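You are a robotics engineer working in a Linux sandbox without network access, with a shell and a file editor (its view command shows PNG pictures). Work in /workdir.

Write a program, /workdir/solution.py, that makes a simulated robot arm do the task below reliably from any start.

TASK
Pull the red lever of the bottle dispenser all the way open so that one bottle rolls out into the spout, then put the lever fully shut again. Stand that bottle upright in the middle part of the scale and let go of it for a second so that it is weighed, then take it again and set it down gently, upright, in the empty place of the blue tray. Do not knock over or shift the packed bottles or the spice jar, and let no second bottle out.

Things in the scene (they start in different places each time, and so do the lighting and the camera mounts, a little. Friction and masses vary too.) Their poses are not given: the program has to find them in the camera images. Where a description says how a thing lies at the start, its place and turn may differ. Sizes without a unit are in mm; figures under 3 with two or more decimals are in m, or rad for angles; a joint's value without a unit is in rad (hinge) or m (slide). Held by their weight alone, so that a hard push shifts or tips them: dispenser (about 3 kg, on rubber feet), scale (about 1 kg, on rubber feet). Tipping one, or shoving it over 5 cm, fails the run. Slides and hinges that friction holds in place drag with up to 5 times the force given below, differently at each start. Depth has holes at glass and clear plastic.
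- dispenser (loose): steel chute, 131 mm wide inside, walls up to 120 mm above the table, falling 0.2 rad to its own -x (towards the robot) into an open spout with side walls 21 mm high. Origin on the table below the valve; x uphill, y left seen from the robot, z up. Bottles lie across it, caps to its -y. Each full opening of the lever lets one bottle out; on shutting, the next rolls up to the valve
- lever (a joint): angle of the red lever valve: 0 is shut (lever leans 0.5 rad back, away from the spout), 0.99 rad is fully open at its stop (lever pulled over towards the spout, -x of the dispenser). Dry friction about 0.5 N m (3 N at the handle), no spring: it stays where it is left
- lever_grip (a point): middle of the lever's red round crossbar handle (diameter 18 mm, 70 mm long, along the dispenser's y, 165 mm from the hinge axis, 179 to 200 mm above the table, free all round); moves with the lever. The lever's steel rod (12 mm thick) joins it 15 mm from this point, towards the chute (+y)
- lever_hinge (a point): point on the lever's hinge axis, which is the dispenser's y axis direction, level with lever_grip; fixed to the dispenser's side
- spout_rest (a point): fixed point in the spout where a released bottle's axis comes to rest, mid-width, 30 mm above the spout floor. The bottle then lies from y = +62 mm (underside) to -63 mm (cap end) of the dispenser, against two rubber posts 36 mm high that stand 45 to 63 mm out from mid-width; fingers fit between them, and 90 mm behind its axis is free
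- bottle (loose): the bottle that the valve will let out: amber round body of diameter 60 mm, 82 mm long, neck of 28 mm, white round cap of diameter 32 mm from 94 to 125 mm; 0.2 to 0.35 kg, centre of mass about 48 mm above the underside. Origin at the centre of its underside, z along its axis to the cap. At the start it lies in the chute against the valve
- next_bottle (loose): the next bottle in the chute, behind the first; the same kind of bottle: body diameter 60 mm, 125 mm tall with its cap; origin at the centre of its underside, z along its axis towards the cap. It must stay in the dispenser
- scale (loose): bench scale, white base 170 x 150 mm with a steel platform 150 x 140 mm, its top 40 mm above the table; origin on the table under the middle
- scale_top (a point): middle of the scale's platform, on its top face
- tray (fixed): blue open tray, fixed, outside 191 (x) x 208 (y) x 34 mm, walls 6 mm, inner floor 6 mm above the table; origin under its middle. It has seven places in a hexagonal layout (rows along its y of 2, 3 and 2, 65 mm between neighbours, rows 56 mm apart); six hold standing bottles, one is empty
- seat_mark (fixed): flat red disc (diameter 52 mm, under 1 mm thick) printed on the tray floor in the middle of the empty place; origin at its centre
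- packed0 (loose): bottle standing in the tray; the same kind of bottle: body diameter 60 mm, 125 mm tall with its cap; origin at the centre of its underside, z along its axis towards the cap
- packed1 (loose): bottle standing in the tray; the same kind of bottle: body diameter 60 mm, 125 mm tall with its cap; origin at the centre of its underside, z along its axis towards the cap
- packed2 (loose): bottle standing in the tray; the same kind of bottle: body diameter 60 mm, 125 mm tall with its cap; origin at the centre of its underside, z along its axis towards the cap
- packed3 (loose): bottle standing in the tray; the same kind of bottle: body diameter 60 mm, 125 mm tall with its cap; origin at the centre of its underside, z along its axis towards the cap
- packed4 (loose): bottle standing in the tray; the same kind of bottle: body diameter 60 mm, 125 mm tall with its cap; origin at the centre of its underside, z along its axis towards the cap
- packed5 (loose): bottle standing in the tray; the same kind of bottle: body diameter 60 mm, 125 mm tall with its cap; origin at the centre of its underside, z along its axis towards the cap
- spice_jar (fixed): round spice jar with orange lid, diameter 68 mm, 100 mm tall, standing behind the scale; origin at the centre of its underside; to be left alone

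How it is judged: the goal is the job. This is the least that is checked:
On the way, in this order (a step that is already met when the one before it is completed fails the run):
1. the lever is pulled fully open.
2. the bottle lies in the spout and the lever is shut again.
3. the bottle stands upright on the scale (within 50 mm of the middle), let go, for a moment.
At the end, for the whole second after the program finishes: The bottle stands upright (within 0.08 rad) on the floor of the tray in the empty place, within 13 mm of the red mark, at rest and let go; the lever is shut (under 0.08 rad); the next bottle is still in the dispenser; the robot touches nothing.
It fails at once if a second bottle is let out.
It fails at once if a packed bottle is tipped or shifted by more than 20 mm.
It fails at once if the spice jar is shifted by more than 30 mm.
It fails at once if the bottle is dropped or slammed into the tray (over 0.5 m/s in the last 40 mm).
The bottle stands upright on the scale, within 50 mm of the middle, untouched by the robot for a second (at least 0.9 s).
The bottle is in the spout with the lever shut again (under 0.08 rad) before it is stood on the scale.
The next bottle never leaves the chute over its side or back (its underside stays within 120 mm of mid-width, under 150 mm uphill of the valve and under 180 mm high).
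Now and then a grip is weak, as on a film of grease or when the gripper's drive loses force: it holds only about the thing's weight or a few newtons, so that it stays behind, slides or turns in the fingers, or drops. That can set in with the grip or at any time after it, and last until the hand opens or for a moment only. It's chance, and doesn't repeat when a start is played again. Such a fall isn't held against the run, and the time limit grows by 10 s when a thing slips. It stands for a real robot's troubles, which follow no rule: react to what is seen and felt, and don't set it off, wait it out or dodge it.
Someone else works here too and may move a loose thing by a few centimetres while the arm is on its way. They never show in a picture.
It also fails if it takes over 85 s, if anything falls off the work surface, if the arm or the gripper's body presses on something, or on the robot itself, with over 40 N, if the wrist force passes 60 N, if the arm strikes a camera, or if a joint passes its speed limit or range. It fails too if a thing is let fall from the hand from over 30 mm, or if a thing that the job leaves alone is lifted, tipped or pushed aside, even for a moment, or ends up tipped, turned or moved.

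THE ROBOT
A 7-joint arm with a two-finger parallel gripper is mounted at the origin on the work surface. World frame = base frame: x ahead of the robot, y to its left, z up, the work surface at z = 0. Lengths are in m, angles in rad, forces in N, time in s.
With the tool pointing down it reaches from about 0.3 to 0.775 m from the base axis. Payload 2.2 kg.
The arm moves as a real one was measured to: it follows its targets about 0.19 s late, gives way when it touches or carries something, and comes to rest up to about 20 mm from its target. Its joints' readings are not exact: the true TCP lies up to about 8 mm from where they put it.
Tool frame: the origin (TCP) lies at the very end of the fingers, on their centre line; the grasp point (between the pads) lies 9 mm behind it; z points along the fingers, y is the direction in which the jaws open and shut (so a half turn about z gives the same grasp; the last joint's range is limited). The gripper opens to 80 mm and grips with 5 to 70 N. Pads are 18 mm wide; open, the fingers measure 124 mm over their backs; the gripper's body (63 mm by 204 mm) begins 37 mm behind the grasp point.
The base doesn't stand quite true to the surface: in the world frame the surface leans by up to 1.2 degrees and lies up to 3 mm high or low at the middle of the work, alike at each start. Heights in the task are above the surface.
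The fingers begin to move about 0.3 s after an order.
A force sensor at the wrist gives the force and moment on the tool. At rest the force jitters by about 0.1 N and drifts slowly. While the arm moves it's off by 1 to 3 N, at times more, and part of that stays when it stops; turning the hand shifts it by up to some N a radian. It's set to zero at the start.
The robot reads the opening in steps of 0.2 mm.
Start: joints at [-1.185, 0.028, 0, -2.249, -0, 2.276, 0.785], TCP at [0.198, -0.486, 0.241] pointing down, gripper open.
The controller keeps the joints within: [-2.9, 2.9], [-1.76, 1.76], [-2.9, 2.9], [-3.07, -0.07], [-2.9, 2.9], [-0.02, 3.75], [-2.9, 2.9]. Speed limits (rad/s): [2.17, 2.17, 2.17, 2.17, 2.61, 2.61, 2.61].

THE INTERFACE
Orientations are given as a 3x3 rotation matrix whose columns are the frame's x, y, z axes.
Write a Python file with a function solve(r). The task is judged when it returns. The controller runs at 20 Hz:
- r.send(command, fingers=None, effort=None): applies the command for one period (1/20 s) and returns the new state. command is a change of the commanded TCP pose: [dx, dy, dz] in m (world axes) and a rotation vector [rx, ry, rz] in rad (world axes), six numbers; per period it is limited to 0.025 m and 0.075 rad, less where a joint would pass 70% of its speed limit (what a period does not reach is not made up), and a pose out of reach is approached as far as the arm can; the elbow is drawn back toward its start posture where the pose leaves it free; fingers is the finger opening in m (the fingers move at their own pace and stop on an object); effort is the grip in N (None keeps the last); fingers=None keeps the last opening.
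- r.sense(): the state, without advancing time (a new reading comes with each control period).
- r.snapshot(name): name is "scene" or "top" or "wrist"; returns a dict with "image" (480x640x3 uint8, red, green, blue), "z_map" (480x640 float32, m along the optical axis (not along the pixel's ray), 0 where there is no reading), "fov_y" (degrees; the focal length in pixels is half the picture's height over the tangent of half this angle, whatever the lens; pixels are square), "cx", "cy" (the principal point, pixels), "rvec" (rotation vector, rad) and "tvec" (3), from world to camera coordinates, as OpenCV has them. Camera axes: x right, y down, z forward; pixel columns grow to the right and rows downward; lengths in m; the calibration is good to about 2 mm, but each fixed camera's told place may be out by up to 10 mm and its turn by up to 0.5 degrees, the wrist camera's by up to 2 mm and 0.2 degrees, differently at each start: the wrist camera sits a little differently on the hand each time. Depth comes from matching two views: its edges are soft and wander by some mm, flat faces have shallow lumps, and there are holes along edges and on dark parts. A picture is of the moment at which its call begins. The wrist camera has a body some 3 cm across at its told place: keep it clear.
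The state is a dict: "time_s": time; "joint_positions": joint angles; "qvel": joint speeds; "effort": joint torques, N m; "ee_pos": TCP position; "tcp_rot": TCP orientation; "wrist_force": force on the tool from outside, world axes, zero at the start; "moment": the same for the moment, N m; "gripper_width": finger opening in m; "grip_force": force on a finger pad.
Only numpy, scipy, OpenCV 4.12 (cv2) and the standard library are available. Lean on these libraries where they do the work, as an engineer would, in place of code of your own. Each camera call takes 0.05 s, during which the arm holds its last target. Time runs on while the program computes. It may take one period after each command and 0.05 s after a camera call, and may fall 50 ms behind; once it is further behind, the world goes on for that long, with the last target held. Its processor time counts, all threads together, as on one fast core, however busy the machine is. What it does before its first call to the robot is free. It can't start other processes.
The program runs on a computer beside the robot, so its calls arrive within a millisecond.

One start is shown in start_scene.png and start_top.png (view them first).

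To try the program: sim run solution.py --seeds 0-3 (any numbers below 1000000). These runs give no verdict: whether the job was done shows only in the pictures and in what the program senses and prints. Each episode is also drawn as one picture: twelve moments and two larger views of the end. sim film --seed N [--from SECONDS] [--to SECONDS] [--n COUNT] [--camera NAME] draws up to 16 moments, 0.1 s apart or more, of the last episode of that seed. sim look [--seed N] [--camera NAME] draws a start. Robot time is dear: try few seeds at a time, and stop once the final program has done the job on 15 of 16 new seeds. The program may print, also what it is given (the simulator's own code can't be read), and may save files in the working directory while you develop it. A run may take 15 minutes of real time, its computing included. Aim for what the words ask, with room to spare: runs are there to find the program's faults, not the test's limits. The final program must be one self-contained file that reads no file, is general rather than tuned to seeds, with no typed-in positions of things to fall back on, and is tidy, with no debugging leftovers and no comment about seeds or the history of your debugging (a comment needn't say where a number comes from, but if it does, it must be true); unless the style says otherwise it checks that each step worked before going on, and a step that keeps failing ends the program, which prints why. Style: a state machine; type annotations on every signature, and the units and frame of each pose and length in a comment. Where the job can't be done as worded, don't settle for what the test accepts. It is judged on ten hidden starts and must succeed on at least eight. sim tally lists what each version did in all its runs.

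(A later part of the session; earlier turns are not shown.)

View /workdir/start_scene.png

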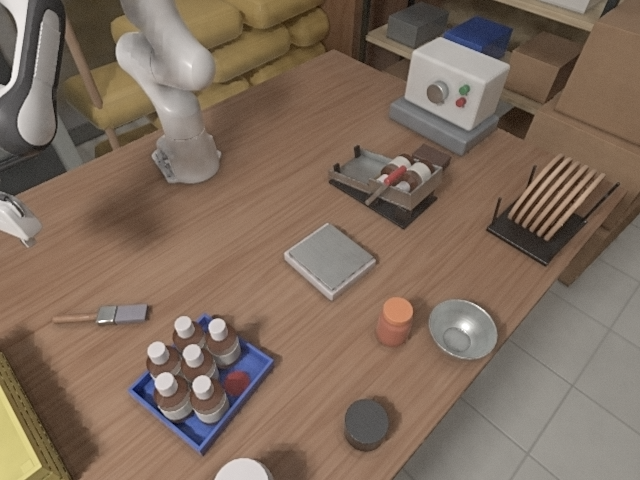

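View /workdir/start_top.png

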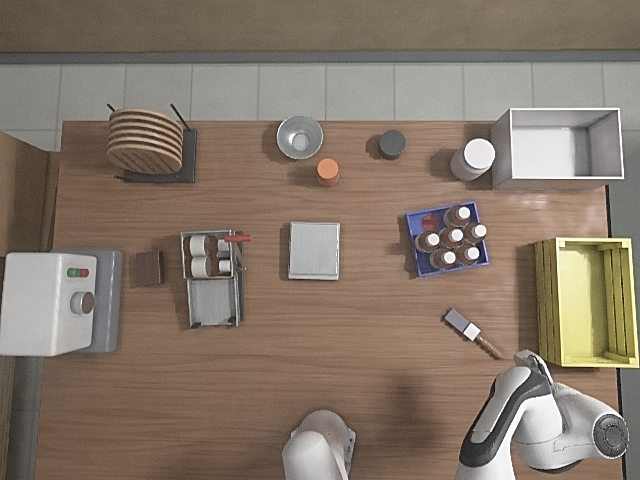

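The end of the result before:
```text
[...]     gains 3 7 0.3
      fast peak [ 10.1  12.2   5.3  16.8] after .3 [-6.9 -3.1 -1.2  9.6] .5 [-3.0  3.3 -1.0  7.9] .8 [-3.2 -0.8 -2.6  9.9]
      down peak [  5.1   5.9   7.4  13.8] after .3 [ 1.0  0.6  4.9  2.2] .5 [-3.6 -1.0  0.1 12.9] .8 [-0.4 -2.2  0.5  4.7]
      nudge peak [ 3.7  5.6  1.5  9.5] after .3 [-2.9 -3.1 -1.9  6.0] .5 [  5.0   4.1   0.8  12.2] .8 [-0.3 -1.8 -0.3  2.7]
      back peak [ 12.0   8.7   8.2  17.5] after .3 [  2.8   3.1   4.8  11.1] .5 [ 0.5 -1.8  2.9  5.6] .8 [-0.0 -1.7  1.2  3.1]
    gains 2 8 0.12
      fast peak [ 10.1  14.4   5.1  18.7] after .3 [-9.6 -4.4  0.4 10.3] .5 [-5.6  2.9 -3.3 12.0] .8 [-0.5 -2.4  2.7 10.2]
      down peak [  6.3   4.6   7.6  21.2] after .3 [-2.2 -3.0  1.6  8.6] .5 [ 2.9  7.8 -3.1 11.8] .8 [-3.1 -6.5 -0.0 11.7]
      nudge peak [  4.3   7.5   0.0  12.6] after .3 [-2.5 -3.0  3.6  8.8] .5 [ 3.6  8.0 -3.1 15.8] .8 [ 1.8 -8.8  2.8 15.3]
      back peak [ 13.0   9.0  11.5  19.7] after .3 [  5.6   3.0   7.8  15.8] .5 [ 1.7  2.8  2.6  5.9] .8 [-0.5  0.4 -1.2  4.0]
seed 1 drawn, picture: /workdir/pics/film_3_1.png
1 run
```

```bash
cd /workdir; cat > dev/ident4.py <<'EOF'
import sys; sys.path[:0]=['dev','.']
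from common import *; import solution as s
from scipy.optimize import least_squares
log,shots=pickle.load(open('dev/data/run_143077.pkl','rb'))
st0=shots[0][1]; p=np.array(st0['ee_pos'])
T=[];C=[];M=[]
for c,f,st,_,R,tr in log:
    p=p+c[:3];T.append(st['time_s']);C.append(p);M.append(st['ee_pos'])
T,C,M=map(np.array,(T,C,M))
cyl=lambda P:np.c_[np.hypot(P[:,0],P[:,1]),np.arctan2(P[:,1],P[:,0])*.6,P[:,2]]
C,M=cyl(C),cyl(M); dt=.005
def sim(x,u,y0):
    w,z,d,fr,off=x; y=y0;v=0;out=[]; u=np.interp(np.arange(len(u))*dt-d,np.arange(len(u))*dt,u)
    for ui in u:
        v+=dt*(w*w*(ui+off-y)-2*z*w*v); v=np.sign(v)*max(0,abs(v)-dt*w*w*fr); y+=dt*v; out.append(y)
    return np.array(out)
for k,n in enumerate(('radial','tang','z')):
    for a,b in ((.3,7),(15.9,22),(32.5,47)):
        i=(T>a)&(T<b); t=np.arange(T[i][0],T[i][-1],dt); u=C[np.minimum(np.searchsorted(T,t),len(T)-1),k]
        f=least_squares(lambda x:(np.interp(T[i],t,sim(x,u,M[i][0,k]))-M[i][:,k])[8:],[10,.7,.04,.002,0],x_scale=[1,.1,.01,.001,.001],diff_step=1e-3,loss='soft_l1',f_scale=.002)
        print(n,a,f.x,f.fun.std())
EOF
python3 dev/ident4.py
```

```text
radial 0.3 [ 7.154   0.8806  0.031   0.0023 -0.0007] 0.0029062596863627683
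radial 15.9 [ 6.2071  0.6292  0.1023  0.0029 -0.0037] 0.0032586268513498376
radial 32.5 [ 4.3542  0.6326 -0.055   0.0028 -0.0024] 0.002090545034974244
tang 0.3 [11.1799  0.4719  0.1206  0.0008 -0.0002] 0.0017531082507948358
tang 15.9 [10.517   0.4541  0.1114  0.0016  0.002 ] 0.0009372824623210477
tang 32.5 [ 8.532   0.4266  0.0995  0.0024 -0.0006] 0.0009061547007488505
z 0.3 [ 5.3082  0.5504 -0.0285  0.0018 -0.0021] 0.002458808884278717
z 15.9 [ 7.6812  0.5667  0.0601  0.0056 -0.0018] 0.0012231521923429737
z 32.5 [11.1925  0.6194  0.1509  0.0002 -0.0072] 0.0028237813176201477
```

```bash
cd /workdir; cp solution.py dev/v1.py; python3 - <<'EOF'
s=open('solution.py').read()
def between(a,b): return s[s.index(a):s.index(b)]
def swap(a,b,new):
    global s
    s=s[:s.index(a)]+new+(s[s.index(b):] if b else '')
def rep(a,b):
    global s
    assert s.count(a)==1,(a,s.count(a)); s=s.replace(a,b)

rep("GAIN_P, GAIN_I, GAIN_D = 1.0, 3.0, 0.1\nLAG_TICKS = 5        # periods by which the arm follows late",
    "LAG_TICKS = 5        # periods from a set point to the reading that shows it, rounded up")
rep("JAWS_OPEN = 0.080    # m\n","JAWS_OPEN = 0.080    # m\nGRIP_FORCE = 60.0    # N\n")
rep("CAP_GRIP = 0.111","CAP_GRIP = 0.109")
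rep("HINGE_HEIGHT = 0.035 ","HINGE_HEIGHT = 0.0345")
rep("[-0.123, 0.107, 0.020]","[-0.131, 0.109, 0.020]")
swap("def body_grip(","class Dispenser(",'''def body_grip(bottle: Bottle, side: Array, flipped: bool = False) -> Pose:
    """TCP pose (m, table frame) that holds the bottle's body from direction `side`.

    The hand leans towards the cap, so that it stays above the table once the bottle stands.
    The camera is on the underside's side, or on the cap's if `flipped`.
    """
    side = unit(side - bottle.axis * (side @ bottle.axis))
    z = -np.cos(BODY_TILT) * side - np.sin(BODY_TILT) * bottle.axis
    x = (np.sin(BODY_TILT) * side - np.cos(BODY_TILT) * bottle.axis) * (-1.0 if flipped else 1.0)
    tcp = bottle.point(BODY_GRIP) + (PAD_DEPTH - 0.002) * z
    return Pose(tcp, np.column_stack([x, np.cross(z, x), z]))


def cap_grip(top: Array, yaw: float) -> Pose:
    """TCP pose (m, table frame) that holds the cap whose top is at `top` from above."""
    return Pose(top - (BOTTLE_LENGTH - CAP_GRIP + PAD_DEPTH) * UP, tool_down(yaw))


def standing_pose(held: Bottle, spot: Array, yaw: float) -> Pose:
    """TCP pose (m, table frame) that stands `held` (tool frame) on `spot`.

    `yaw` (rad) turns the hand about the bottle, as in tool_down.
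    """
    jaws = unit(np.array([0.0, 1.0, 0.0]) - held.axis[1] * held.axis)
    level = tool_down(yaw)[:, 1]
    R = (np.column_stack([level, UP, np.cross(level, UP)])
         @ np.array([jaws, held.axis, np.cross(jaws, held.axis)]))
    return Pose(spot - R @ held.base, R)


''')
rep('''    def outline(self) -> Array:''','''    def spout_bottle(self) -> Bottle:
        """Where a bottle that has been let out comes to rest."""
        axis = -self.frame.R[:, 1]
        return Bottle(self.frame.apply(SPOUT_REST) - BOTTLE_LENGTH / 2 * axis, axis)

    def outline(self) -> Array:''')
swap("class Arm:","# ================================================================ perception",'''class Arm:
    """Moves the TCP in the table frame, with feedback against joint friction and sag."""

    def __init__(self, robot: Any) -> None:
        self.robot = robot
        self.state: dict[str, Any] = robot.sense()
        self.table = BASE                                # m, table frame in the base frame
        self.watch: Callable[[], None] | None = None     # called after every period
        self._sent = self._measured()                    # m, base frame: commanded pose
        self._wanted = [self._sent] * (LAG_TICKS + 1)    # m, base frame: recent set points
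        self._trim = np.zeros(6)                         # m and rad, base axes: integral term
        self._push = np.zeros(6)                         # m and rad, base axes: proportional term
        self._jaws = (JAWS_OPEN, GRIP_FORCE)             # m, N

    def _measured(self) -> Pose:
        return Pose(np.array(self.state["ee_pos"]), np.array(self.state["tcp_rot"]))

    @property
    def pose(self) -> Pose:
        """Measured TCP pose (m, table frame)."""
        return self.table.inverse().times(self._measured())

    @property
    def target(self) -> Pose:
        """Present set point (m, table frame)."""
        return self.table.inverse().times(self._wanted[-1])

    @property
    def force(self) -> Array:
        """Force on the tool (N, table axes)."""
        return self.table.R.T @ np.array(self.state["wrist_force"])

    @property
    def width(self) -> float:
        """Opening of the jaws (m)."""
        return float(self.state["gripper_width"])

    @property
    def time(self) -> float:
        return float(self.state["time_s"])

    def joint_travel(self, goal: Pose) -> float:
        """Largest joint turn (rad) from here to `goal` (m, table frame); inf if out of reach."""
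        joints = solve_joints(self.table.times(goal))
        return np.inf if joints is None else float(np.abs(joints - self.state["joint_positions"]).max())

    def _correct(self, slack: Array) -> None:
        """Update the feedback terms, ignoring errors along `slack` (base axes, unit or zero)."""
        due = displaced(self._wanted[0], 0.4 * pose_error(self._wanted[1], self._wanted[0]))
        error = pose_error(due, self._measured())
        error[:3] -= slack * (error[:3] @ slack)
        # The arm swings easily about its base, so it takes less gain in that direction.
        around = np.r_[unit(np.cross(UP, due.p)), np.zeros(3)]
        swinging = around * (error @ around)
        travel = pose_error(self._wanted[-1], due) / (LAG_TICKS * PERIOD)
        if norm(travel[:3]) < 0.13 and norm(travel[3:]) < 0.15:
            self._trim += PERIOD * (3.2 * error - 1.0 * swinging)
        push = 0.7 * error - 0.55 * swinging
        self._push = push / max(1.0, norm(push[:3]) / 0.012, norm(push[3:]) / 0.04)

    def tick(self, goal: Pose, feedback: bool = True, slack: Array = np.zeros(3)) -> None:
        """Run one period with set point `goal` (m, table frame), giving way along `slack`."""
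        self._wanted = self._wanted[1:] + [self.table.times(goal)]
        if feedback:
            self._correct(self.table.R @ slack)
        step = pose_error(displaced(self._wanted[-1], self._trim + self._push), self._sent)
        step /= max(1.0, norm(step[:3]) / 0.0245, norm(step[3:]) / 0.074)
        self._sent = displaced(self._sent, step)
        self.state = self.robot.send(step, fingers=self._jaws[0], effort=self._jaws[1])
        if self.watch:
            self.watch()

    def snapshot(self, camera: str) -> dict[str, Any]:
        """Take a picture, during which the arm holds its set point for a period."""
        shot = self.robot.snapshot(camera)
        self._wanted = self._wanted[1:] + self._wanted[-1:]
        self.state = self.robot.sense()
        return shot

    def plan(self, goals: list[Pose], speed: float) -> list[Pose]:
        """Set points (m, table frame) from here through `goals` at up to `speed` m/s."""
        path = plan_path(self._wanted[-1], np.array(self.state["joint_positions"]),
                         [self.table.times(goal) for goal in goals], speed)
        to_table = self.table.inverse()
        return [to_table.times(pose) for pose in path]

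    def follow(self, path: list[Pose]) -> None:
        """Run through set points (m, table frame), one a period."""
        for pose in path:
            self.tick(pose)

    def move(self, *goals: Pose, speed: float = 0.4) -> None:
        """Go through `goals` (m, table frame) at up to `speed` m/s."""
        self.follow(self.plan(list(goals), speed))

    def wait(self, seconds: float, feedback: bool = True) -> None:
        for _ in range(round(seconds / PERIOD)):
            self.tick(self.target, feedback)

    def relax(self) -> None:
        """Stop pressing: make the measured pose the set point."""
        self._wanted = [self._measured()] * (LAG_TICKS + 1)
        self._push = np.zeros(6)

    def order_jaws(self, width: float) -> None:
        """Have the jaws go to `width` m while the arm carries on."""
        self._jaws = (width, GRIP_FORCE)

    def set_jaws(self, width: float, feedback: bool = True) -> None:
        """Send the jaws to `width` m and wait until they arrive or stop on something."""
        self.order_jaws(width)
        widths = [self.width]
        while len(widths) < 40 and abs(self.width - width) > 0.001:
            self.wait(PERIOD, feedback)
            widths.append(self.width)
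            if len(widths) > 10 and np.ptp(widths[-3:]) < 0.0003:
                return


''')
rep("        self._jaws = (JAWS_OPEN, GRIP_FORCE)             # m, N","        self._jaws = JAWS_OPEN                           # m, ordered opening")
rep("fingers=self._jaws[0], effort=self._jaws[1]","fingers=self._jaws, effort=GRIP_FORCE")
rep("self._jaws = (width, GRIP_FORCE)","self._jaws = width")
rep('''class Bottle(NamedTuple):''','''BASE = Pose(np.zeros(3), np.eye(3))


class Bottle(NamedTuple):''')
rep("if 0.05 < max(sides)","if 0.045 < max(sides)")

swap("def find_lying(","def match_shift(",'''def find_lying(view: View, near: Array, radius: float, towards: Array | None = None) -> Bottle | None:
    """The bottle that lies within `radius` m of `near` (table frame), found by its label.

    The cap tells which way it points; where the cap is out of the picture, `towards` does.
    The bottles that wait in the chute lie too high to be taken for it.
    """
    smooth = cv2.blur(view.height, (3, 3))
    slope = cv2.morphologyEx(smooth, cv2.MORPH_GRADIENT, np.ones((3, 3), np.uint8))
    white = view.white & view.around(near, radius + 0.09) & view.between(0.025, 0.13)
    gentle = slope < 0.0012 + 3 * view.depth / view.focal
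    for pixels in view.blobs(white & gentle, 5e-4):
        label = thinned(view.points[pixels], 300)
        middle, top = label.mean(axis=0), np.percentile(label[:, 2], 95)
        if norm((middle - near)[:2]) > radius or top > 0.108 or np.ptp(label, axis=0).max() > 0.08:
            continue
        x, y, z = (label - middle).T
        bend = np.linalg.lstsq(np.column_stack([x * x, x * y, y * y, x, y, x ** 0]), z, rcond=None)[0]
        axis = np.r_[np.linalg.eigh([[2 * bend[0], bend[1]], [bend[1], 2 * bend[2]]])[1][:, 1], 0.0]
        centre = np.array([middle[0], middle[1], top - BODY_RADIUS])
        body, misfit = fit_bottle(label, BODY_RADIUS, Bottle(centre - LABEL_MIDDLE * axis, axis))
        ends = np.percentile(axial(label, body)[0], [2, 98])
        width = np.ptp(label @ np.cross(body.axis, UP))
        if misfit > 0.0012 or width < 0.035 or not 0.025 < np.ptp(ends) < 0.046:
            continue
        options = [Bottle(body.point(ends.mean()) - LABEL_MIDDLE * axis, axis)
                   for axis in (body.axis, -body.axis)]
        if towards is not None:
            return max(options, key=lambda option: option.axis @ towards)
        nearby = view.points[white & view.around(middle, 0.09)]
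        caps = [nearby[on_cap(nearby, option)] for option in options]
        best = int(len(caps[1]) > len(caps[0]))
        if len(caps[best]) >= 30:
            return fit_both(label, caps[best], options[best])
    return None


def on_cap(points: Array, bottle: Bottle) -> Array:
    """Which points (m, table frame) lie on the upper side of a lying bottle's cap."""
    along, across = axial(points, bottle)
    return ((along > CAP_START) & (along < BOTTLE_LENGTH - 0.005) & (across < CAP_RADIUS + 0.008)
            & (points[:, 2] > bottle.point(CAP_GRIP)[2] + 0.004))


def fit_both(label: Array, cap: Array, guess: Bottle) -> Bottle:
    """Fit `guess` to points (m) of the label and of the cap's side."""
    label, cap = thinned(label, 200), thinned(cap, 150)
    radii = np.r_[np.full(len(label), BODY_RADIUS), np.full(len(cap), CAP_RADIUS)]
    return fit_bottle(np.vstack([label, cap]), radii, guess)[0]


def track_held(view: View, tool: Pose, guess: Bottle) -> Bottle | None:
    """The bottle in the hand (tool frame), given the TCP pose `tool` (m, table frame)."""
    points = tool.inverse().apply(view.points[::3, ::3][(view.valid & (view.depth < 0.24))[::3, ::3]])
    along, across = axial(points, guess)
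    off_fingers = (np.abs(points[:, 1]) < 0.012) | (points[:, 2] > 0.008)
    points = points[off_fingers & (across < 0.042) & (along > -0.005) & (along < BOTTLE_LENGTH + 0.008)]
    sees_cap = guess.axis[0] > -0.6
    for band in (0.012, 0.004):
        along, across = axial(points, guess)
        cap = sees_cap & (across < CAP_RADIUS + 0.006) & (along > BODY_GRIP)
        label = ~cap & (np.abs(across - BODY_RADIUS) < band) & (along < CAP_START - 0.015)
        if (cap if sees_cap else label).sum() < 60:
            return None
        if sees_cap:
            top = np.percentile(along[cap], 95)
            guess = Bottle(guess.point(top - BOTTLE_LENGTH), guess.axis)
            guess = fit_both(points[label], points[cap & (along < top - 0.003)], guess)
        else:
            guess = fit_bottle(thinned(points[label], 300), BODY_RADIUS, guess)[0]
            ends = np.percentile(axial(points[label], guess)[0], [2, 98])
            guess = Bottle(guess.point(ends.mean() - LABEL_MIDDLE), guess.axis)
    return guess


''')
swap("class Obstacles:","class Obstacles:","")
swap("# ================================================================ the job",None,'''# ================================================================ the job
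class State(Enum):
    SURVEY = auto()
    TAKE_LEVER = auto()
    OPEN_LEVER = auto()
    SHUT_LEVER = auto()
    PICK_BODY = auto()
    STAND_ON_SCALE = auto()
    WEIGH = auto()
    PICK_CAP = auto()
    SEAT_IN_TRAY = auto()
    CHECK_TRAY = auto()
    FIND_BOTTLE = auto()
    DONE = auto()


MAX_FAILURES = 4    # of any one step


class Job:
    """The state machine. Each step checks its own result and names the next state."""

    def __init__(self, robot: Any) -> None:
        self.arm = Arm(robot)
        self.mount = BASE                  # m, wrist camera in the tool frame
        self.offsets = {"top": np.zeros(3), "scene": np.zeros(3)}   # m, errors of the told places
        # What has been seen so far, in m in the table frame:
        self.dispenser = Dispenser(np.zeros(3), 0.0)
        self.scale = np.zeros(3)           # middle of the platform
        self.seat = np.zeros(3)            # middle of the empty place, on the tray's floor
        self.packed = np.zeros((0, 3))     # tops of the packed bottles
        self.clutter = np.zeros((0, 3))    # points on everything but dispenser and scale
        self.scale_shape = np.zeros((0, 3))    # points on the scale, level offsets from its middle
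        self.bottle = Bottle(np.zeros(3), UP)  # where the bottle was last seen or left
        self.held: Bottle | None = None    # m, tool frame: the bottle while it is in the hand
        self.lever = 0.0                   # rad
        self.dispensed = False
        self.weighed = False

    def run(self) -> None:
        steps = {State.SURVEY: self.survey, State.TAKE_LEVER: self.take_lever,
                 State.OPEN_LEVER: self.open_lever, State.SHUT_LEVER: self.shut_lever,
                 State.PICK_BODY: self.pick_body, State.STAND_ON_SCALE: self.stand_on_scale,
                 State.WEIGH: self.weigh, State.PICK_CAP: self.pick_cap,
                 State.SEAT_IN_TRAY: self.seat_in_tray, State.CHECK_TRAY: self.check_tray,
                 State.FIND_BOTTLE: self.find_bottle}
        failures: Counter[State] = Counter()
        state = State.SURVEY
        while state is not State.DONE:
            self.say(state.name)
            try:
                state = steps[state]()
            except StepFailed as why:
                failures[state] += 1
                self.say(f"{state.name} failed: {why}")
                self.arm.relax()
                if failures[state] >= MAX_FAILURES:
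                    self.say(f"giving up: {state.name} has failed {MAX_FAILURES} times")
                    return
                state = self.fallback(state)
        self.say("done")

    def fallback(self, failed: State) -> State:
        """Where to go on after the step `failed`."""
        if failed in (State.TAKE_LEVER, State.OPEN_LEVER, State.SHUT_LEVER):
            return State.TAKE_LEVER
        if failed is State.SURVEY or self.held is not None:
            return failed
        return State.FIND_BOTTLE

    def say(self, text: str) -> None:
        print(f"{self.arm.time:5.1f} s  {text}")

    # ------------------------------------------------------------ looking
    def look(self) -> View:
        """A wrist picture. Looking down, it also renews the table frame."""
        downward = self.arm.pose.R[2, 2] < -0.75
        view = View(self.arm.snapshot("wrist"), self.arm.table, downward)
        self.arm.table = view.table
        return view

    def overview(self, camera: str) -> View:
        """A picture from a fixed camera, levelled on the surface as that camera sees it."""
        return View(self.arm.snapshot(camera), BASE, True, self.offsets[camera])

    def vantage(self, above: Array, height: float, yaw: float) -> Pose:
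        """TCP pose that has the camera look straight down on `above` from `height` (m, table frame)."""
        R = tool_down(yaw)
        R = swing(R @ self.mount.R[:, 2], -UP) @ R
        return Pose(np.array([above[0], above[1], height]) - R @ self.mount.p, R)

    def see_lever(self, view: View) -> bool:
        """Update the lever's angle and the dispenser's place; False if the handle is not seen."""
        found = find_handle(view)
        if found is None:
            return False
        handle, yaw = found
        # The handle's height tells the lean even if the dispenser has moved, except near upright.
        lean = np.arccos(min(1.0, (handle[2] - HINGE_HEIGHT) / LEVER_RADIUS))
        by_place = self.dispenser.angle_at(handle)
        self.lever = LEVER_LEAN + lean * np.sign(by_place - LEVER_LEAN) if lean > 0.3 else by_place
        self.dispenser = Dispenser(handle - Dispenser(np.zeros(3), yaw).handle(self.lever), yaw)
        return True

    def see_held(self, view: View) -> float:
        """Update the bottle's place in the hand; returns how far (m) its underside has moved."""
        seen = track_held(view, view.camera.times(self.mount.inverse()), self.held)
        if seen is None:
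            return np.inf
        moved, self.held = norm(seen.base - self.held.base), seen
        return moved

    def loose_cap(self, view: View, near: Array, radius: float) -> Array | None:
        """Top (m, table frame) of a standing bottle within `radius` of `near`, packed ones apart."""
        caps = [cap for cap in find_caps(view, 0.115, 0.175) if norm((cap - near)[:2]) < radius
                and np.linalg.norm(self.packed - cap, axis=1).min() > 0.035]
        return min(caps, key=lambda cap: norm((cap - near)[:2]), default=None)

    def obstacles(self, with_scale: bool = True) -> Obstacles:
        scale = self.scale_shape + self.scale * [1.0, 1.0, 0.0] if with_scale else np.zeros((0, 3))
        return Obstacles(np.vstack([self.clutter, self.dispenser.outline(), scale]))

    # ------------------------------------------------------------ moving
    def travel(self, goal: Pose) -> None:
        """Go to `goal` (m, table frame) on the lowest level that clears everything."""
        arm, spheres, speed = self.arm, HAND, 0.45
        if self.held is not None:
            bottle = [(*self.held.point(along), radius) for along, radius in BOTTLE_SPHERES]
            spheres, speed = np.vstack([HAND, bottle]), 0.3
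        obstacles, start = self.obstacles(), arm.target
        needed = min(0.03, *obstacles.clearance([start, goal], spheres)) - 0.004
        for level in np.arange(max(start.p[2], goal.p[2]), 0.6, 0.035):
            corners = [pose.at_height(level) for pose in (start, goal) if level > pose.p[2] + 0.001]
            for route in ([[goal]] if level < max(start.p[2], goal.p[2]) + 0.001 else []) + [corners + [goal]]:
                path = arm.plan(route, speed)
                if obstacles.clearance(path[::2], spheres).min() >= needed:
                    arm.follow(path)
                    return
        raise StepFailed("there is no clear way")

    def descend(self, goal: Pose, aim: Callable[[View], Pose | None], gate: float,
                tolerance: float, speed: float, land: bool = False) -> Pose:
        """Go down to `goal` (m, table frame), which `aim` renews from wrist pictures.

        The TCP passes `gate` m above the goal only when the last picture showed the goal and
        the TCP is within `tolerance` m of the vertical through it. With `land` it creeps on
        until it feels the support; otherwise a touch is a failure. Returns the last goal.
        """
        arm = self.arm
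        forces, rate, waited, seen, through = [], 0.0, 0, False, False
        for count in range(240):
            if count % 5 == 0:
                found = aim(self.look())
                seen, goal = found is not None, found or goal
            step = pose_error(goal, arm.target)
            height, miss = -step[2], norm((goal.p - arm.pose.p)[:2])
            if not through and height < gate + 0.015:
                through, waited = seen and miss < tolerance, waited + 1
                if waited > (50 if seen else 15):
                    raise StepFailed("could not line up" if seen else "lost sight of the goal")
            elif through and miss > tolerance + 0.008:
                raise StepFailed("the goal has moved")
            if not through:
                wanted = np.clip(4 * (height - gate), -speed, speed)
            elif land:
                wanted = np.clip(4 * (height - 0.003), 0.02, speed)
            else:
                wanted = min(speed, 0.012 + 5 * height, height / PERIOD)
            rate = min(wanted, rate + 0.025)
            step[2] = 0.0
            step /= max(1.0, norm(step[:2]) / 0.005, norm(step[3:]) / 0.02)
            arm.tick(displaced(arm.target, step).shifted(-rate * PERIOD * UP))
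            forces.append(arm.force[2])
            if count > 6 and min(forces[-2:]) > np.median(forces[-24:-3]) + (3.5 if land else 6.0):
                arm.relax()
                if land:
                    return goal
                raise StepFailed("the hand touched something on the way down")
            if land and height < -0.025:
                break
            if through and not land and height < 0.001 and arm.pose.p[2] - goal.p[2] < 0.003:
                return goal
        raise StepFailed("the way down did not end where it should")

    def rise(self, distance: float, speed: float = 0.15) -> None:
        """Go straight up by `distance` m."""
        self.arm.move(self.arm.target.shifted(distance * UP), speed=speed)

    def grasp(self, radius: float, lift: float) -> None:
        """Close on the part of the bottle that has `radius` m, lift `lift` m and check the hold."""
        arm = self.arm
        arm.set_jaws(0.0)
        if abs(arm.width - 2 * radius) > 0.004:
            arm.set_jaws(min(JAWS_OPEN, arm.width + 0.02), feedback=False)
            raise StepFailed("the jaws did not close on the bottle")
        self.held = self.bottle.mapped(arm.pose.inverse())
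        arm.watch = self.watch_grip
        self.rise(lift)
        arm.wait(0.15)

    def watch_grip(self) -> None:
        if self.arm.width < CAP_RADIUS:
            self.bottle = self.held.mapped(self.arm.pose)
            self.held, self.arm.watch = None, None
            raise StepFailed("the bottle slipped out of the fingers")

    def release(self, width: float) -> None:
        """Let go of the bottle that stands on its support, opening the jaws to `width` m."""
        self.bottle = self.held.mapped(self.arm.pose)
        self.held, self.arm.watch = None, None
        self.arm.set_jaws(width, feedback=False)

    # ------------------------------------------------------------ survey
    def survey(self) -> State:
        """Find everything from above, then measure the tray from close by."""
        arm = self.arm
        self.mount = arm.pose.inverse().times(View(arm.snapshot("wrist"), arm.table, False).camera)
        self.offsets = {camera: np.zeros(3) for camera in self.offsets}
        start, top, scene = arm.pose.p, self.overview("top"), self.overview("scene")
        arm.table = top.table
        lever, scale = find_handle(top) or find_handle(scene), find_scale([top])
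        marks = [mark for mark in map(find_mark, (top, scene)) if mark is not None]
        if lever is None or scale is None or not marks:
            arm.move(arm.target.at_height(0.32))
            raise StepFailed("the lever, the scale or the tray's red mark is not to be seen")
        arm.move(self.vantage(marks[0], 0.42, 0.0))
        arm.wait(0.25)
        view = self.look()
        mark, caps = find_mark(view), find_caps(view, 0.12, 0.142)
        if mark is None or len(neighbours(caps, mark)) < 3:
            raise StepFailed("the empty place and its neighbours are not to be seen")
        self.seat = seat_centre(mark, neighbours(caps, mark))
        for camera, fixed in (("top", top), ("scene", scene)):
            shift = match_shift(find_caps(fixed, 0.12, 0.142), caps, 0.03)
            self.offsets[camera] = np.zeros(3) if shift is None else shift
        shift = self.offsets["top"]
        unseen = [cap for cap in find_caps(top, 0.12, 0.142) + shift
                  if np.linalg.norm(caps - cap, axis=1).min() > 0.03]
        self.packed = np.vstack([caps, *unseen])
        self.scale = scale + shift
        self.dispenser = Dispenser(lever[0] + shift - Dispenser(np.zeros(3), lever[1]).handle(0.0), lever[1])
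        self.map_clutter(top.points[::2, ::2][top.between(0.02, 0.23)[::2, ::2]] + shift, start)
        return State.TAKE_LEVER

    def map_clutter(self, points: Array, start: Array) -> None:
        """Sort raised points (m, table frame), seen with the TCP at `start`, into obstacles."""
        modelled = np.vstack([self.dispenser.outline(), self.packed])[:, :2]
        robot = np.linspace(0.0, 1.0, 12)[:, None] * start[:2]
        distance = np.linalg.norm((points - self.scale)[:, :2], axis=1)
        keep = ((distance < 0.55) & (cKDTree(robot).query(points[:, :2])[0] > 0.15)
                & np.isinf(cKDTree(modelled).query(points[:, :2], distance_upper_bound=0.028)[0]))
        on_scale = (distance < 0.12) & (points[:, 2] < SCALE_HEIGHT + 0.008)
        # Glass gives no depth, so the packed bottles are drawn in from their caps.
        ring = np.array([heading(yaw) for yaw in np.arange(12) * np.pi / 6])
        bottle = np.vstack([CAP_RADIUS * ring, BODY_RADIUS * ring - 0.04 * UP])
        self.clutter = np.vstack([points[keep & ~on_scale], *(cap + bottle for cap in self.packed)])
        self.scale_shape = points[on_scale] - self.scale * [1.0, 1.0, 0.0]

    # ------------------------------------------------------------ lever
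    def lever_pose(self, angle: float, depth: float = 0.016) -> Pose:
        """TCP pose (m, table frame) astride the handle, clear of its rod, `depth` m past its middle."""
        dispenser = self.dispenser
        return Pose(dispenser.handle(angle) + dispenser.frame.R @ [0.0, -0.010, -depth],
                    tool_down(dispenser.yaw + np.pi / 2))

    def take_lever(self) -> State:
        """Put the fingers round the handle, leaving it free to turn between them."""
        arm = self.arm
        arm.order_jaws(0.06)
        if arm.pose.p[2] < 0.23:
            arm.set_jaws(0.06, feedback=False)
            self.rise(0.27 - arm.pose.p[2])
        self.travel(self.lever_pose(self.lever).shifted(0.09 * UP))
        arm.wait(0.1)
        if not self.see_lever(self.look()):
            self.rise(0.1, speed=0.3)
            self.see_lever(self.look())
        self.descend(self.lever_pose(self.lever),
                     lambda view: self.lever_pose(self.lever) if self.see_lever(view) else None,
                     gate=0.04, tolerance=0.005, speed=0.11)
        arm.set_jaws(2 * HANDLE_RADIUS + 0.005)
        if not self.see_lever(self.look()) or norm(self.lever_pose(self.lever).p - arm.pose.p) > 0.01:
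            raise StepFailed("the handle is not between the fingers")
        return State.SHUT_LEVER if self.dispensed else State.OPEN_LEVER

    def swing_lever(self, end: float) -> None:
        """Push the handle along its arc until the lever is felt to meet its stop at `end` rad."""
        arm, dispenser = self.arm, self.dispenser
        sense = 1.0 if end > LEVER_LEAN else -1.0
        against = sense * heading(dispenser.yaw)    # the way the handle pushes back
        rest, start = arm.force @ against, self.lever
        angle, rate, drags = dispenser.angle_at(arm.target.p), 0.0, [0.0]
        for _ in range(160):
            self.lever = dispenser.angle_at(arm.pose.p + (arm.width / 2 - HANDLE_RADIUS) * against)
            left, load = sense * (end - self.lever), arm.force @ against - rest
            if left > 0.05:
                drags.append(load)
            elif load > max(max(drags[-4:]), 3.0) + 3.0 or left < -0.04:
                break
            if load > 30.0:
                raise StepFailed("the lever is jammed")
            rate = min(rate + 0.08, np.clip(2.4 * (left - 0.03), 0.12, 0.55))
            angle += sense * rate * PERIOD
            # The turning handle rolls along the pad towards the fingertip.
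            ahead = self.lever + sense * rate * 0.19
            depth = 0.016 - 0.8 * HANDLE_RADIUS * abs(ahead - start)
            arm.tick(self.lever_pose(angle).at_height(self.lever_pose(ahead, depth).p[2]), slack=against)
        else:
            raise StepFailed("the lever did not reach its stop")
        arm.relax()
        arm.tick(arm.target.shifted(0.002 * against), feedback=False)
        arm.wait(0.15, feedback=False)

    def open_lever(self) -> State:
        """Pull the lever to its stop and see the bottle arrive in the spout."""
        self.swing_lever(LEVER_TRAVEL)
        spout = self.dispenser.spout_bottle()
        for _ in range(8):
            view = self.look()
            if not self.see_lever(view) or self.lever < LEVER_TRAVEL - 0.05:
                raise StepFailed(f"the lever is not seen fully open ({self.lever:.2f} rad)")
            near = view.points[view.white & view.around(spout.point(CAP_GRIP), 0.04)]
            if on_cap(near, spout).sum() > 300:
                self.dispensed = True
                self.arm.move(self.lever_pose(self.lever).shifted(-0.001 * heading(self.dispenser.yaw)), speed=0.05)
                return State.SHUT_LEVER
            self.arm.wait(0.25, feedback=False)
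        raise StepFailed("no bottle has rolled into the spout")

    def shut_lever(self) -> State:
        """Push the lever back to its stop, let go, and see that it is shut."""
        arm = self.arm
        self.swing_lever(0.0)
        arm.order_jaws(JAWS_OPEN)
        arm.wait(0.45, feedback=False)
        self.rise(0.06)
        if not self.see_lever(self.look()) or self.lever > 0.04:
            raise StepFailed(f"the lever is not seen shut ({self.lever:.2f} rad)")
        self.bottle = self.dispenser.spout_bottle()
        return State.PICK_BODY

    # ------------------------------------------------------------ bottle
    def choose_body_grip(self) -> tuple[Array, bool]:
        """The side from which to take the lying bottle, and whether to flip the hand."""
        bottle = self.bottle
        if norm(bottle.base - self.dispenser.spout_bottle().base) < 0.03:
            # Leaning downhill keeps the gripper's body off the valve.
            side = UP - 0.12 * heading(self.dispenser.yaw)
            if np.isfinite(self.arm.joint_travel(body_grip(bottle, side))):
                return side, False
        options = [(UP + roll * np.cross(bottle.axis, UP), flipped)
                   for flipped in (False, True) for roll in (0.0, 0.2, -0.2, 0.4, -0.4)]
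        poses = [body_grip(bottle, *option) for option in options]
        gaps = self.obstacles().clearance(poses)
        for index in np.argsort(0.0005 * np.arange(len(options)) - np.minimum(gaps, 0.012)):
            ends = (poses[index], poses[index].shifted(0.11 * UP))
            if gaps[index] > -0.006 and all(np.isfinite(self.arm.joint_travel(pose)) for pose in ends):
                return options[index]
        raise StepFailed("the bottle lies where the hand cannot take it")

    def pick_body(self) -> State:
        """Take the lying bottle round its body."""
        side, flipped = self.choose_body_grip()
        spout = self.dispenser.spout_bottle()
        in_spout = norm(self.bottle.base - spout.base) < 0.03

        def aim(view: View) -> Pose | None:
            seen = find_lying(view, self.bottle.point(LABEL_MIDDLE), 0.07, self.bottle.axis)
            self.bottle = seen or self.bottle
            return seen and body_grip(seen, side, flipped)

        self.arm.order_jaws(JAWS_OPEN)
        grip = body_grip(self.bottle, side, flipped)
        self.travel(grip.shifted(0.11 * UP))
        self.descend(grip, aim, gate=0.045, tolerance=0.004, speed=0.10)
        if in_spout:    # the dispenser is where its spout is, should it have been moved
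            self.dispenser = self.dispenser._replace(
                hinge=self.dispenser.hinge + (self.bottle.base - spout.base) * [1.0, 1.0, 0.0])
        self.grasp(BODY_RADIUS, lift=0.07)
        return State.STAND_ON_SCALE

    def choose_stand(self) -> tuple[Array, float]:
        """Offset from the scale's middle (m, table axes) and yaw (rad) that give the hand most room."""
        turns = {yaw: self.arm.joint_travel(standing_pose(self.held, self.scale, yaw))
                 for yaw in np.radians(np.arange(-180, 180, 15))}
        offsets = [np.zeros(3)] + [0.02 * heading(yaw) for yaw in np.arange(8) * np.pi / 4]
        options = [(offset, yaw) for yaw in turns if np.isfinite(turns[yaw]) for offset in offsets]
        poses = [standing_pose(self.held, self.scale + offset, yaw) for offset, yaw in options]
        if not options:
            raise StepFailed("the scale is out of reach")
        obstacles = self.obstacles(with_scale=False)
        gaps = np.minimum(obstacles.clearance(poses), obstacles.clearance([backed_off(pose) for pose in poses]))
        costs = [0.4 * norm(offset) + 0.003 * turns[yaw] for offset, yaw in options] - np.minimum(gaps, 0.035)
        for index in np.argsort(costs):
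            if gaps[index] > 0.003 and np.isfinite(self.arm.joint_travel(poses[index].shifted(0.12 * UP))):
                return options[index]
        raise StepFailed("there is no room for the hand at the scale")

    def stand_on_scale(self) -> State:
        """Turn the bottle upright, set it on the scale, let go and back away."""
        arm = self.arm
        self.see_held(self.look())
        for _ in range(3):
            offset, yaw = self.choose_stand()
            self.travel(standing_pose(self.held, self.scale + offset, yaw).shifted(0.055 * UP))
            seen = find_scale([self.overview("top"), self.overview("scene")], self.scale)
            if seen is None or norm(seen - self.scale) < 0.012:
                break
            self.say("the scale has moved")
            self.scale = seen

        def aim(view: View) -> Pose:
            if arm.pose.apply(self.held.base)[2] > SCALE_HEIGHT + 0.015:
                self.see_held(view)
            return standing_pose(self.held, self.scale + offset, yaw)

        goal = self.descend(standing_pose(self.held, self.scale + offset, yaw), aim,
                            gate=0.015, tolerance=0.008, speed=0.07, land=True)
        self.say(f"landed {1000 * (arm.pose.p - goal.p)}")
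        self.release(JAWS_OPEN)
        clear = backed_off(arm.target)
        arm.move(clear, clear.shifted(0.07 * UP), speed=0.15)
        return State.WEIGH

    def choose_cap_yaw(self, top: Array) -> float:
        """Yaw (rad) in which to take the cap at `top` (m, table frame): clear, and ready for the tray."""
        yaws = self.tray_yaw() + np.radians([0, 20, -20, 40, -40, 60, -60, 80, -80, 100, -100])
        poses = [cap_grip(top, yaw) for yaw in yaws]
        gaps = self.obstacles().clearance(poses, HAND[FINGER_SPHERES:])
        for index in np.argsort(0.0003 * np.arange(len(yaws)) - np.minimum(gaps, 0.015)):
            if gaps[index] > 0.0 and np.isfinite(self.arm.joint_travel(poses[index])):
                return float(yaws[index])
        raise StepFailed("the bottle stands where the hand cannot take it")

    def tray_yaw(self) -> float:
        """Yaw (rad) at the tray: the camera over a neighbour, with most others in its picture."""
        ways = [unit((cap - self.seat)[:2]) for cap in neighbours(self.packed, self.seat)]
        ways.sort(key=lambda way: -sum(way @ other > 0.3 for other in ways) - 0.3 * way[1])
        for way in ways:
            yaw = float(np.arctan2(way[1], way[0]))
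            if np.isfinite(self.arm.joint_travel(cap_grip(self.seat + BOTTLE_LENGTH * UP, yaw))):
                return yaw
        raise StepFailed("the empty place is out of reach")

    def weigh(self) -> State:
        """Leave the bottle alone for over a second and see that it stands in the scale's middle."""
        arm, since = self.arm, self.arm.time
        top = self.bottle.point(BOTTLE_LENGTH)
        arm.order_jaws(0.06)
        self.travel(cap_grip(top, self.choose_cap_yaw(top)).shifted(0.11 * UP))
        arm.wait(max(0.1, since + 1.2 - arm.time))
        view = self.look()
        top, scale = self.loose_cap(view, top, 0.1), find_scale([view], self.scale)
        if top is None or abs(top[2] - SCALE_HEIGHT - BOTTLE_LENGTH) > 0.006:
            raise StepFailed("the bottle does not stand on the scale")
        self.scale = self.scale if scale is None else scale
        self.bottle = Bottle(top - BOTTLE_LENGTH * UP, UP)
        off_middle = norm((top - self.scale)[:2])
        self.weighed = self.weighed or off_middle < 0.04
        self.say(f"the bottle stands {1000 * off_middle:.0f} mm from the scale's middle")
        return State.PICK_CAP

    def pick_cap(self) -> State:
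        """Take the standing bottle by its cap."""
        arm, top = self.arm, self.bottle.point(BOTTLE_LENGTH)
        yaw = self.choose_cap_yaw(top)

        def aim(view: View) -> Pose | None:
            seen = self.loose_cap(view, self.bottle.base, 0.07)
            if seen is None:
                return None
            self.bottle = Bottle(seen - BOTTLE_LENGTH * UP, UP)
            return cap_grip(seen, yaw)

        arm.order_jaws(0.052)
        hover = cap_grip(top, yaw).shifted(0.11 * UP)
        if norm(pose_error(hover, arm.target)) > 0.04:
            self.travel(hover)
        self.descend(cap_grip(top, yaw), aim, gate=0.035, tolerance=0.003, speed=0.10)
        self.grasp(CAP_RADIUS, lift=0.04)
        moved = self.see_held(self.look())
        self.say(f"moved {moved} {self.held}")
        if moved > 0.008:
            self.say("the bottle has moved in the fingers: setting it down for a new grip")
            return State.STAND_ON_SCALE
        return State.SEAT_IN_TRAY if self.weighed else State.STAND_ON_SCALE

    def seat_in_tray(self) -> State:
        """Lower the bottle between its neighbours, steering by their caps, and let go."""
        arm, yaw = self.arm, self.tray_yaw()

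        def aim(view: View) -> Pose | None:
            shift = match_shift(self.packed, find_caps(view, 0.12, 0.142), 0.02)
            if arm.pose.apply(self.held.base)[2] > 0.1:
                self.see_held(view)
            self.say(f"shift {shift} {self.held} {arm.pose.apply(self.held.base) - self.seat}")
            return None if shift is None else standing_pose(self.held, self.seat + shift, yaw)

        seated = standing_pose(self.held, self.seat, yaw)
        self.travel(seated.shifted((BOTTLE_LENGTH + 0.035) * UP))
        seated = self.descend(seated, aim, gate=0.095, tolerance=0.0018, speed=0.065, land=True)
        self.say(f"landed {1000 * (arm.pose.p - seated.p)}")
        if arm.pose.p[2] - seated.p[2] > 0.008:
            self.see_held(self.look())
            short = arm.pose.apply(self.held.base)[2] - TRAY_FLOOR
            if short > 0.008:
                self.rise(BOTTLE_LENGTH + 0.035 - short, speed=0.08)
                raise StepFailed(f"the bottle caught on something {1000 * short:.0f} mm above the floor")
        self.release(0.048)
        self.rise(0.04, speed=0.1)
        return State.CHECK_TRAY

    def check_tray(self) -> State:
        """See that the bottle stands in its place, and how far the packed ones have moved."""
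        arm = self.arm
        arm.move(arm.target.at_height(0.3), speed=0.3)
        arm.wait(0.25)
        view = self.look()
        caps = find_caps(view, 0.12, 0.142)
        shift, top = match_shift(self.packed, caps, 0.02), self.loose_cap(view, self.seat, 0.03)
        if shift is None or top is None:
            raise StepFailed("the bottle is not seen in its place")
        error = top - shift - self.seat - BOTTLE_LENGTH * UP
        if norm(error[:2]) > 0.008 or abs(error[2]) > 0.003:
            raise StepFailed("the bottle does not stand squarely in its place")
        moves = cKDTree(self.packed[:, :2]).query((caps - shift)[:, :2])[0]
        self.say(f"the bottle stands {1000 * norm(error[:2]):.1f} mm from its place's middle; the packed "
                 f"bottles in view have moved by up to {1000 * moves[moves < 0.035].max():.1f} mm")
        return State.DONE

    def find_bottle(self) -> State:
        """After a slip or a miss, look for the bottle and go on from how it is found."""
        arm, last = self.arm, self.bottle.point(LABEL_MIDDLE)
        arm.order_jaws(max(arm.width, 0.048))
        self.rise(max(0.03, 0.2 - arm.pose.p[2]), speed=0.2)
        arm.order_jaws(JAWS_OPEN)
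        places = sorted([self.dispenser.spout_bottle().base, self.scale, self.seat],
                        key=lambda place: norm((place - last)[:2]))
        for place in [last] + places:
            reach = np.clip(norm(place[:2]), 0.45, 0.6)
            bearing = np.arctan2(place[1], place[0])
            self.travel(self.vantage(reach * heading(bearing), 0.48, bearing))
            arm.wait(0.2)
            view = self.look()
            scale = find_scale([view], self.scale)
            self.scale = self.scale if scale is None else scale
            top, lying = self.loose_cap(view, place, 0.5), find_lying(view, place, 0.5)
            if top is not None:
                self.bottle = Bottle(top - BOTTLE_LENGTH * UP, UP)
                error = self.bottle.base - self.seat
                if self.weighed and norm(error[:2]) < 0.008 and abs(error[2]) < 0.003:
                    return State.CHECK_TRAY
                on_scale = abs(self.bottle.base[2] - SCALE_HEIGHT) < 0.006
                return State.WEIGH if on_scale and not self.weighed else State.PICK_CAP
            if lying is not None:
                self.bottle = lying
                return State.PICK_BODY
        raise StepFailed("the bottle is nowhere to be seen")


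def solve(r: Any) -> None:
    Job(r).run()
''')
rep('''class Obstacles:''','''def neighbours(caps: Array, place: Array) -> Array:
    """Those of the caps (m, table frame) that stand next to a place of the tray."""
    return caps[np.linalg.norm((caps - place)[:, :2], axis=1) < 1.3 * TRAY_PITCH]


def seat_centre(mark: Array, caps: Array) -> Array:
    """The point (m, table frame) at the mark that leaves most room to the neighbours' `caps`.

    At the tray's edge that is a little inwards, as the wall is nearer than they are.
    """
    def misfit(point: Array) -> Array:
        gaps = np.linalg.norm(caps[:, :2] - point, axis=1) - (TRAY_PITCH - 0.0006)
        return np.r_[gaps, 0.7 * (point - mark[:2])]

    return np.r_[least_squares(misfit, mark[:2]).x, mark[2]]


class Obstacles:''')
rep('''class Dispenser(NamedTuple):''','''def backed_off(grip: Pose) -> Pose:
    """The TCP pose `grip` (m, table frame) drawn back a little along the fingers, and raised."""
    return grip.shifted(0.005 * UP - 0.025 * grip.R[:, 2])


class Dispenser(NamedTuple):''')
rep('''

# ---------------------------------------------------------------- the things''','''
FINGER_SPHERES = 4   # the first rows of HAND

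# ---------------------------------------------------------------- the things''')
rep("BODY_TILT = 0.42 ","BOTTLE_SPHERES = ((0.02, 0.036), (0.06, 0.036), (0.11, 0.022))   # m along the axis, m radius\nBODY_TILT = 0.42 ")
open('solution.py','w').write(s)
EOF
cat > dev/t2.py <<'EOF'
import sys,time; sys.path[:0]=['dev','.']
from common import *; import solution as s
log,shots=pickle.load(open('dev/data/run_143077.pkl','rb'))
body=s.Bottle(np.array([ 0.0586, -0.002 ,  0.0189]), s.unit(np.array([-0.9137, -0.0043, -0.4064])))
cap=s.Bottle(np.array([ 0.0017, -0.0019,  0.1018]), s.unit(np.array([-0.0091,  0.007 , -0.9999])))
for n,st,c,T in shots:
    t=st['time_s']
    if n!='wrist':continue
    T=s.Pose(*T); tool=T.inverse().times(s.Pose(st['ee_pos'],st['tcp_rot']))
    v=s.View(c,T,False); t0=time.process_time()
    if 22<t<27: print(t,s.track_held(v,tool,body)); g=s.Pose(np.array([.01,0,0]),s.rotation([0,.2,0])); print('   pert',s.track_held(v,tool,body.mapped(g)))
    if 37<t<45: print(t,s.track_held(v,tool,cap)); g=s.Pose(np.array([.0,0,-.012]),s.rotation([0,.06,0])); print('   pert',s.track_held(v,tool,cap.mapped(g)))
    if 17<t<22: print(t,s.find_lying(v,np.array([.4,.27,0]),.07,np.array([0,-1,0])))
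    if 11<t<12:
        d=s.Dispenser(np.array([0.6293,0.1623,0.1793])-s.Dispenser(np.zeros(3),.138).handle(0),.138); sp=d.spout_bottle()
        print(t,s.on_cap(v.points[v.white&v.around(sp.point(.109),.04)],sp).sum(),s.find_handle(v),d.handle(.99))
    if time.process_time()-t0>.002: print('      cpu %.3f'%(time.process_time()-t0))
EOF
python3 dev/t2.py
```

```text
11.05 4163 (array([0.473 , 0.1423, 0.1813]), 0.136724336904433) [0.474  0.1407 0.1801]
      cpu 0.013
11.65 4163 (array([0.4724, 0.1442, 0.1799]), 0.13451786732352558) [0.474  0.1407 0.1801]
      cpu 0.012
17.65 Bottle(base=array([0.3953, 0.3074, 0.0562]), axis=array([ 0.1482, -0.9889, -0.0076]))
      cpu 0.017
19.2 Bottle(base=array([0.3951, 0.3081, 0.0536]), axis=array([ 0.1425, -0.9898,  0.0023]))
      cpu 0.016
21.45 Bottle(base=array([0.3944, 0.3083, 0.0532]), axis=array([ 0.1538, -0.9881,  0.0058]))
      cpu 0.017
22.15 Bottle(base=array([ 0.0687, -0.01  ,  0.0241]), axis=array([-0.8952,  0.1733, -0.4106]))
   pert Bottle(base=array([ 0.0684, -0.0076,  0.024 ]), axis=array([-0.9006,  0.136 , -0.4128]))
      cpu 0.031
22.85 Bottle(base=array([ 0.0594, -0.0024,  0.0205]), axis=array([-0.9044,  0.0468, -0.4242]))
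   pert Bottle(base=array([ 0.0594, -0.0024,  0.0205]), axis=array([-0.9044,  0.0468, -0.4242]))
      cpu 0.028
26.35 Bottle(base=array([ 0.06 , -0.002,  0.02 ]), axis=array([-0.9083,  0.0362, -0.4167]))
   pert Bottle(base=array([ 0.06 , -0.002,  0.02 ]), axis=array([-0.9083,  0.0362, -0.4167]))
      cpu 0.025
37.35 Bottle(base=array([ 0.0035, -0.0016,  0.101 ]), axis=array([-0.0334,  0.0213, -0.9992]))
   pert Bottle(base=array([ 0.002 , -0.0005,  0.101 ]), axis=array([-0.0178,  0.0103, -0.9998]))
      cpu 0.029
40.35 Bottle(base=array([ 0.0019, -0.0005,  0.1011]), axis=array([-0.0176,  0.0109, -0.9998]))
   pert Bottle(base=array([ 0.0019, -0.0005,  0.1011]), axis=array([-0.0176,  0.0109, -0.9998]))
      cpu 0.024
42.15 Bottle(base=array([ 0.002 , -0.0005,  0.1011]), axis=array([-0.0185,  0.0109, -0.9998]))
   pert Bottle(base=array([ 0.002 , -0.0004,  0.1011]), axis=array([-0.0184,  0.0103, -0.9998]))
      cpu 0.022
44.0 Bottle(base=array([ 0.002 , -0.0004,  0.1011]), axis=array([-0.0179,  0.0096, -0.9998]))
   pert Bottle(base=array([ 0.002 , -0.0004,  0.1011]), axis=array([-0.0179,  0.0096, -0.9998]))
      cpu 0.024
```

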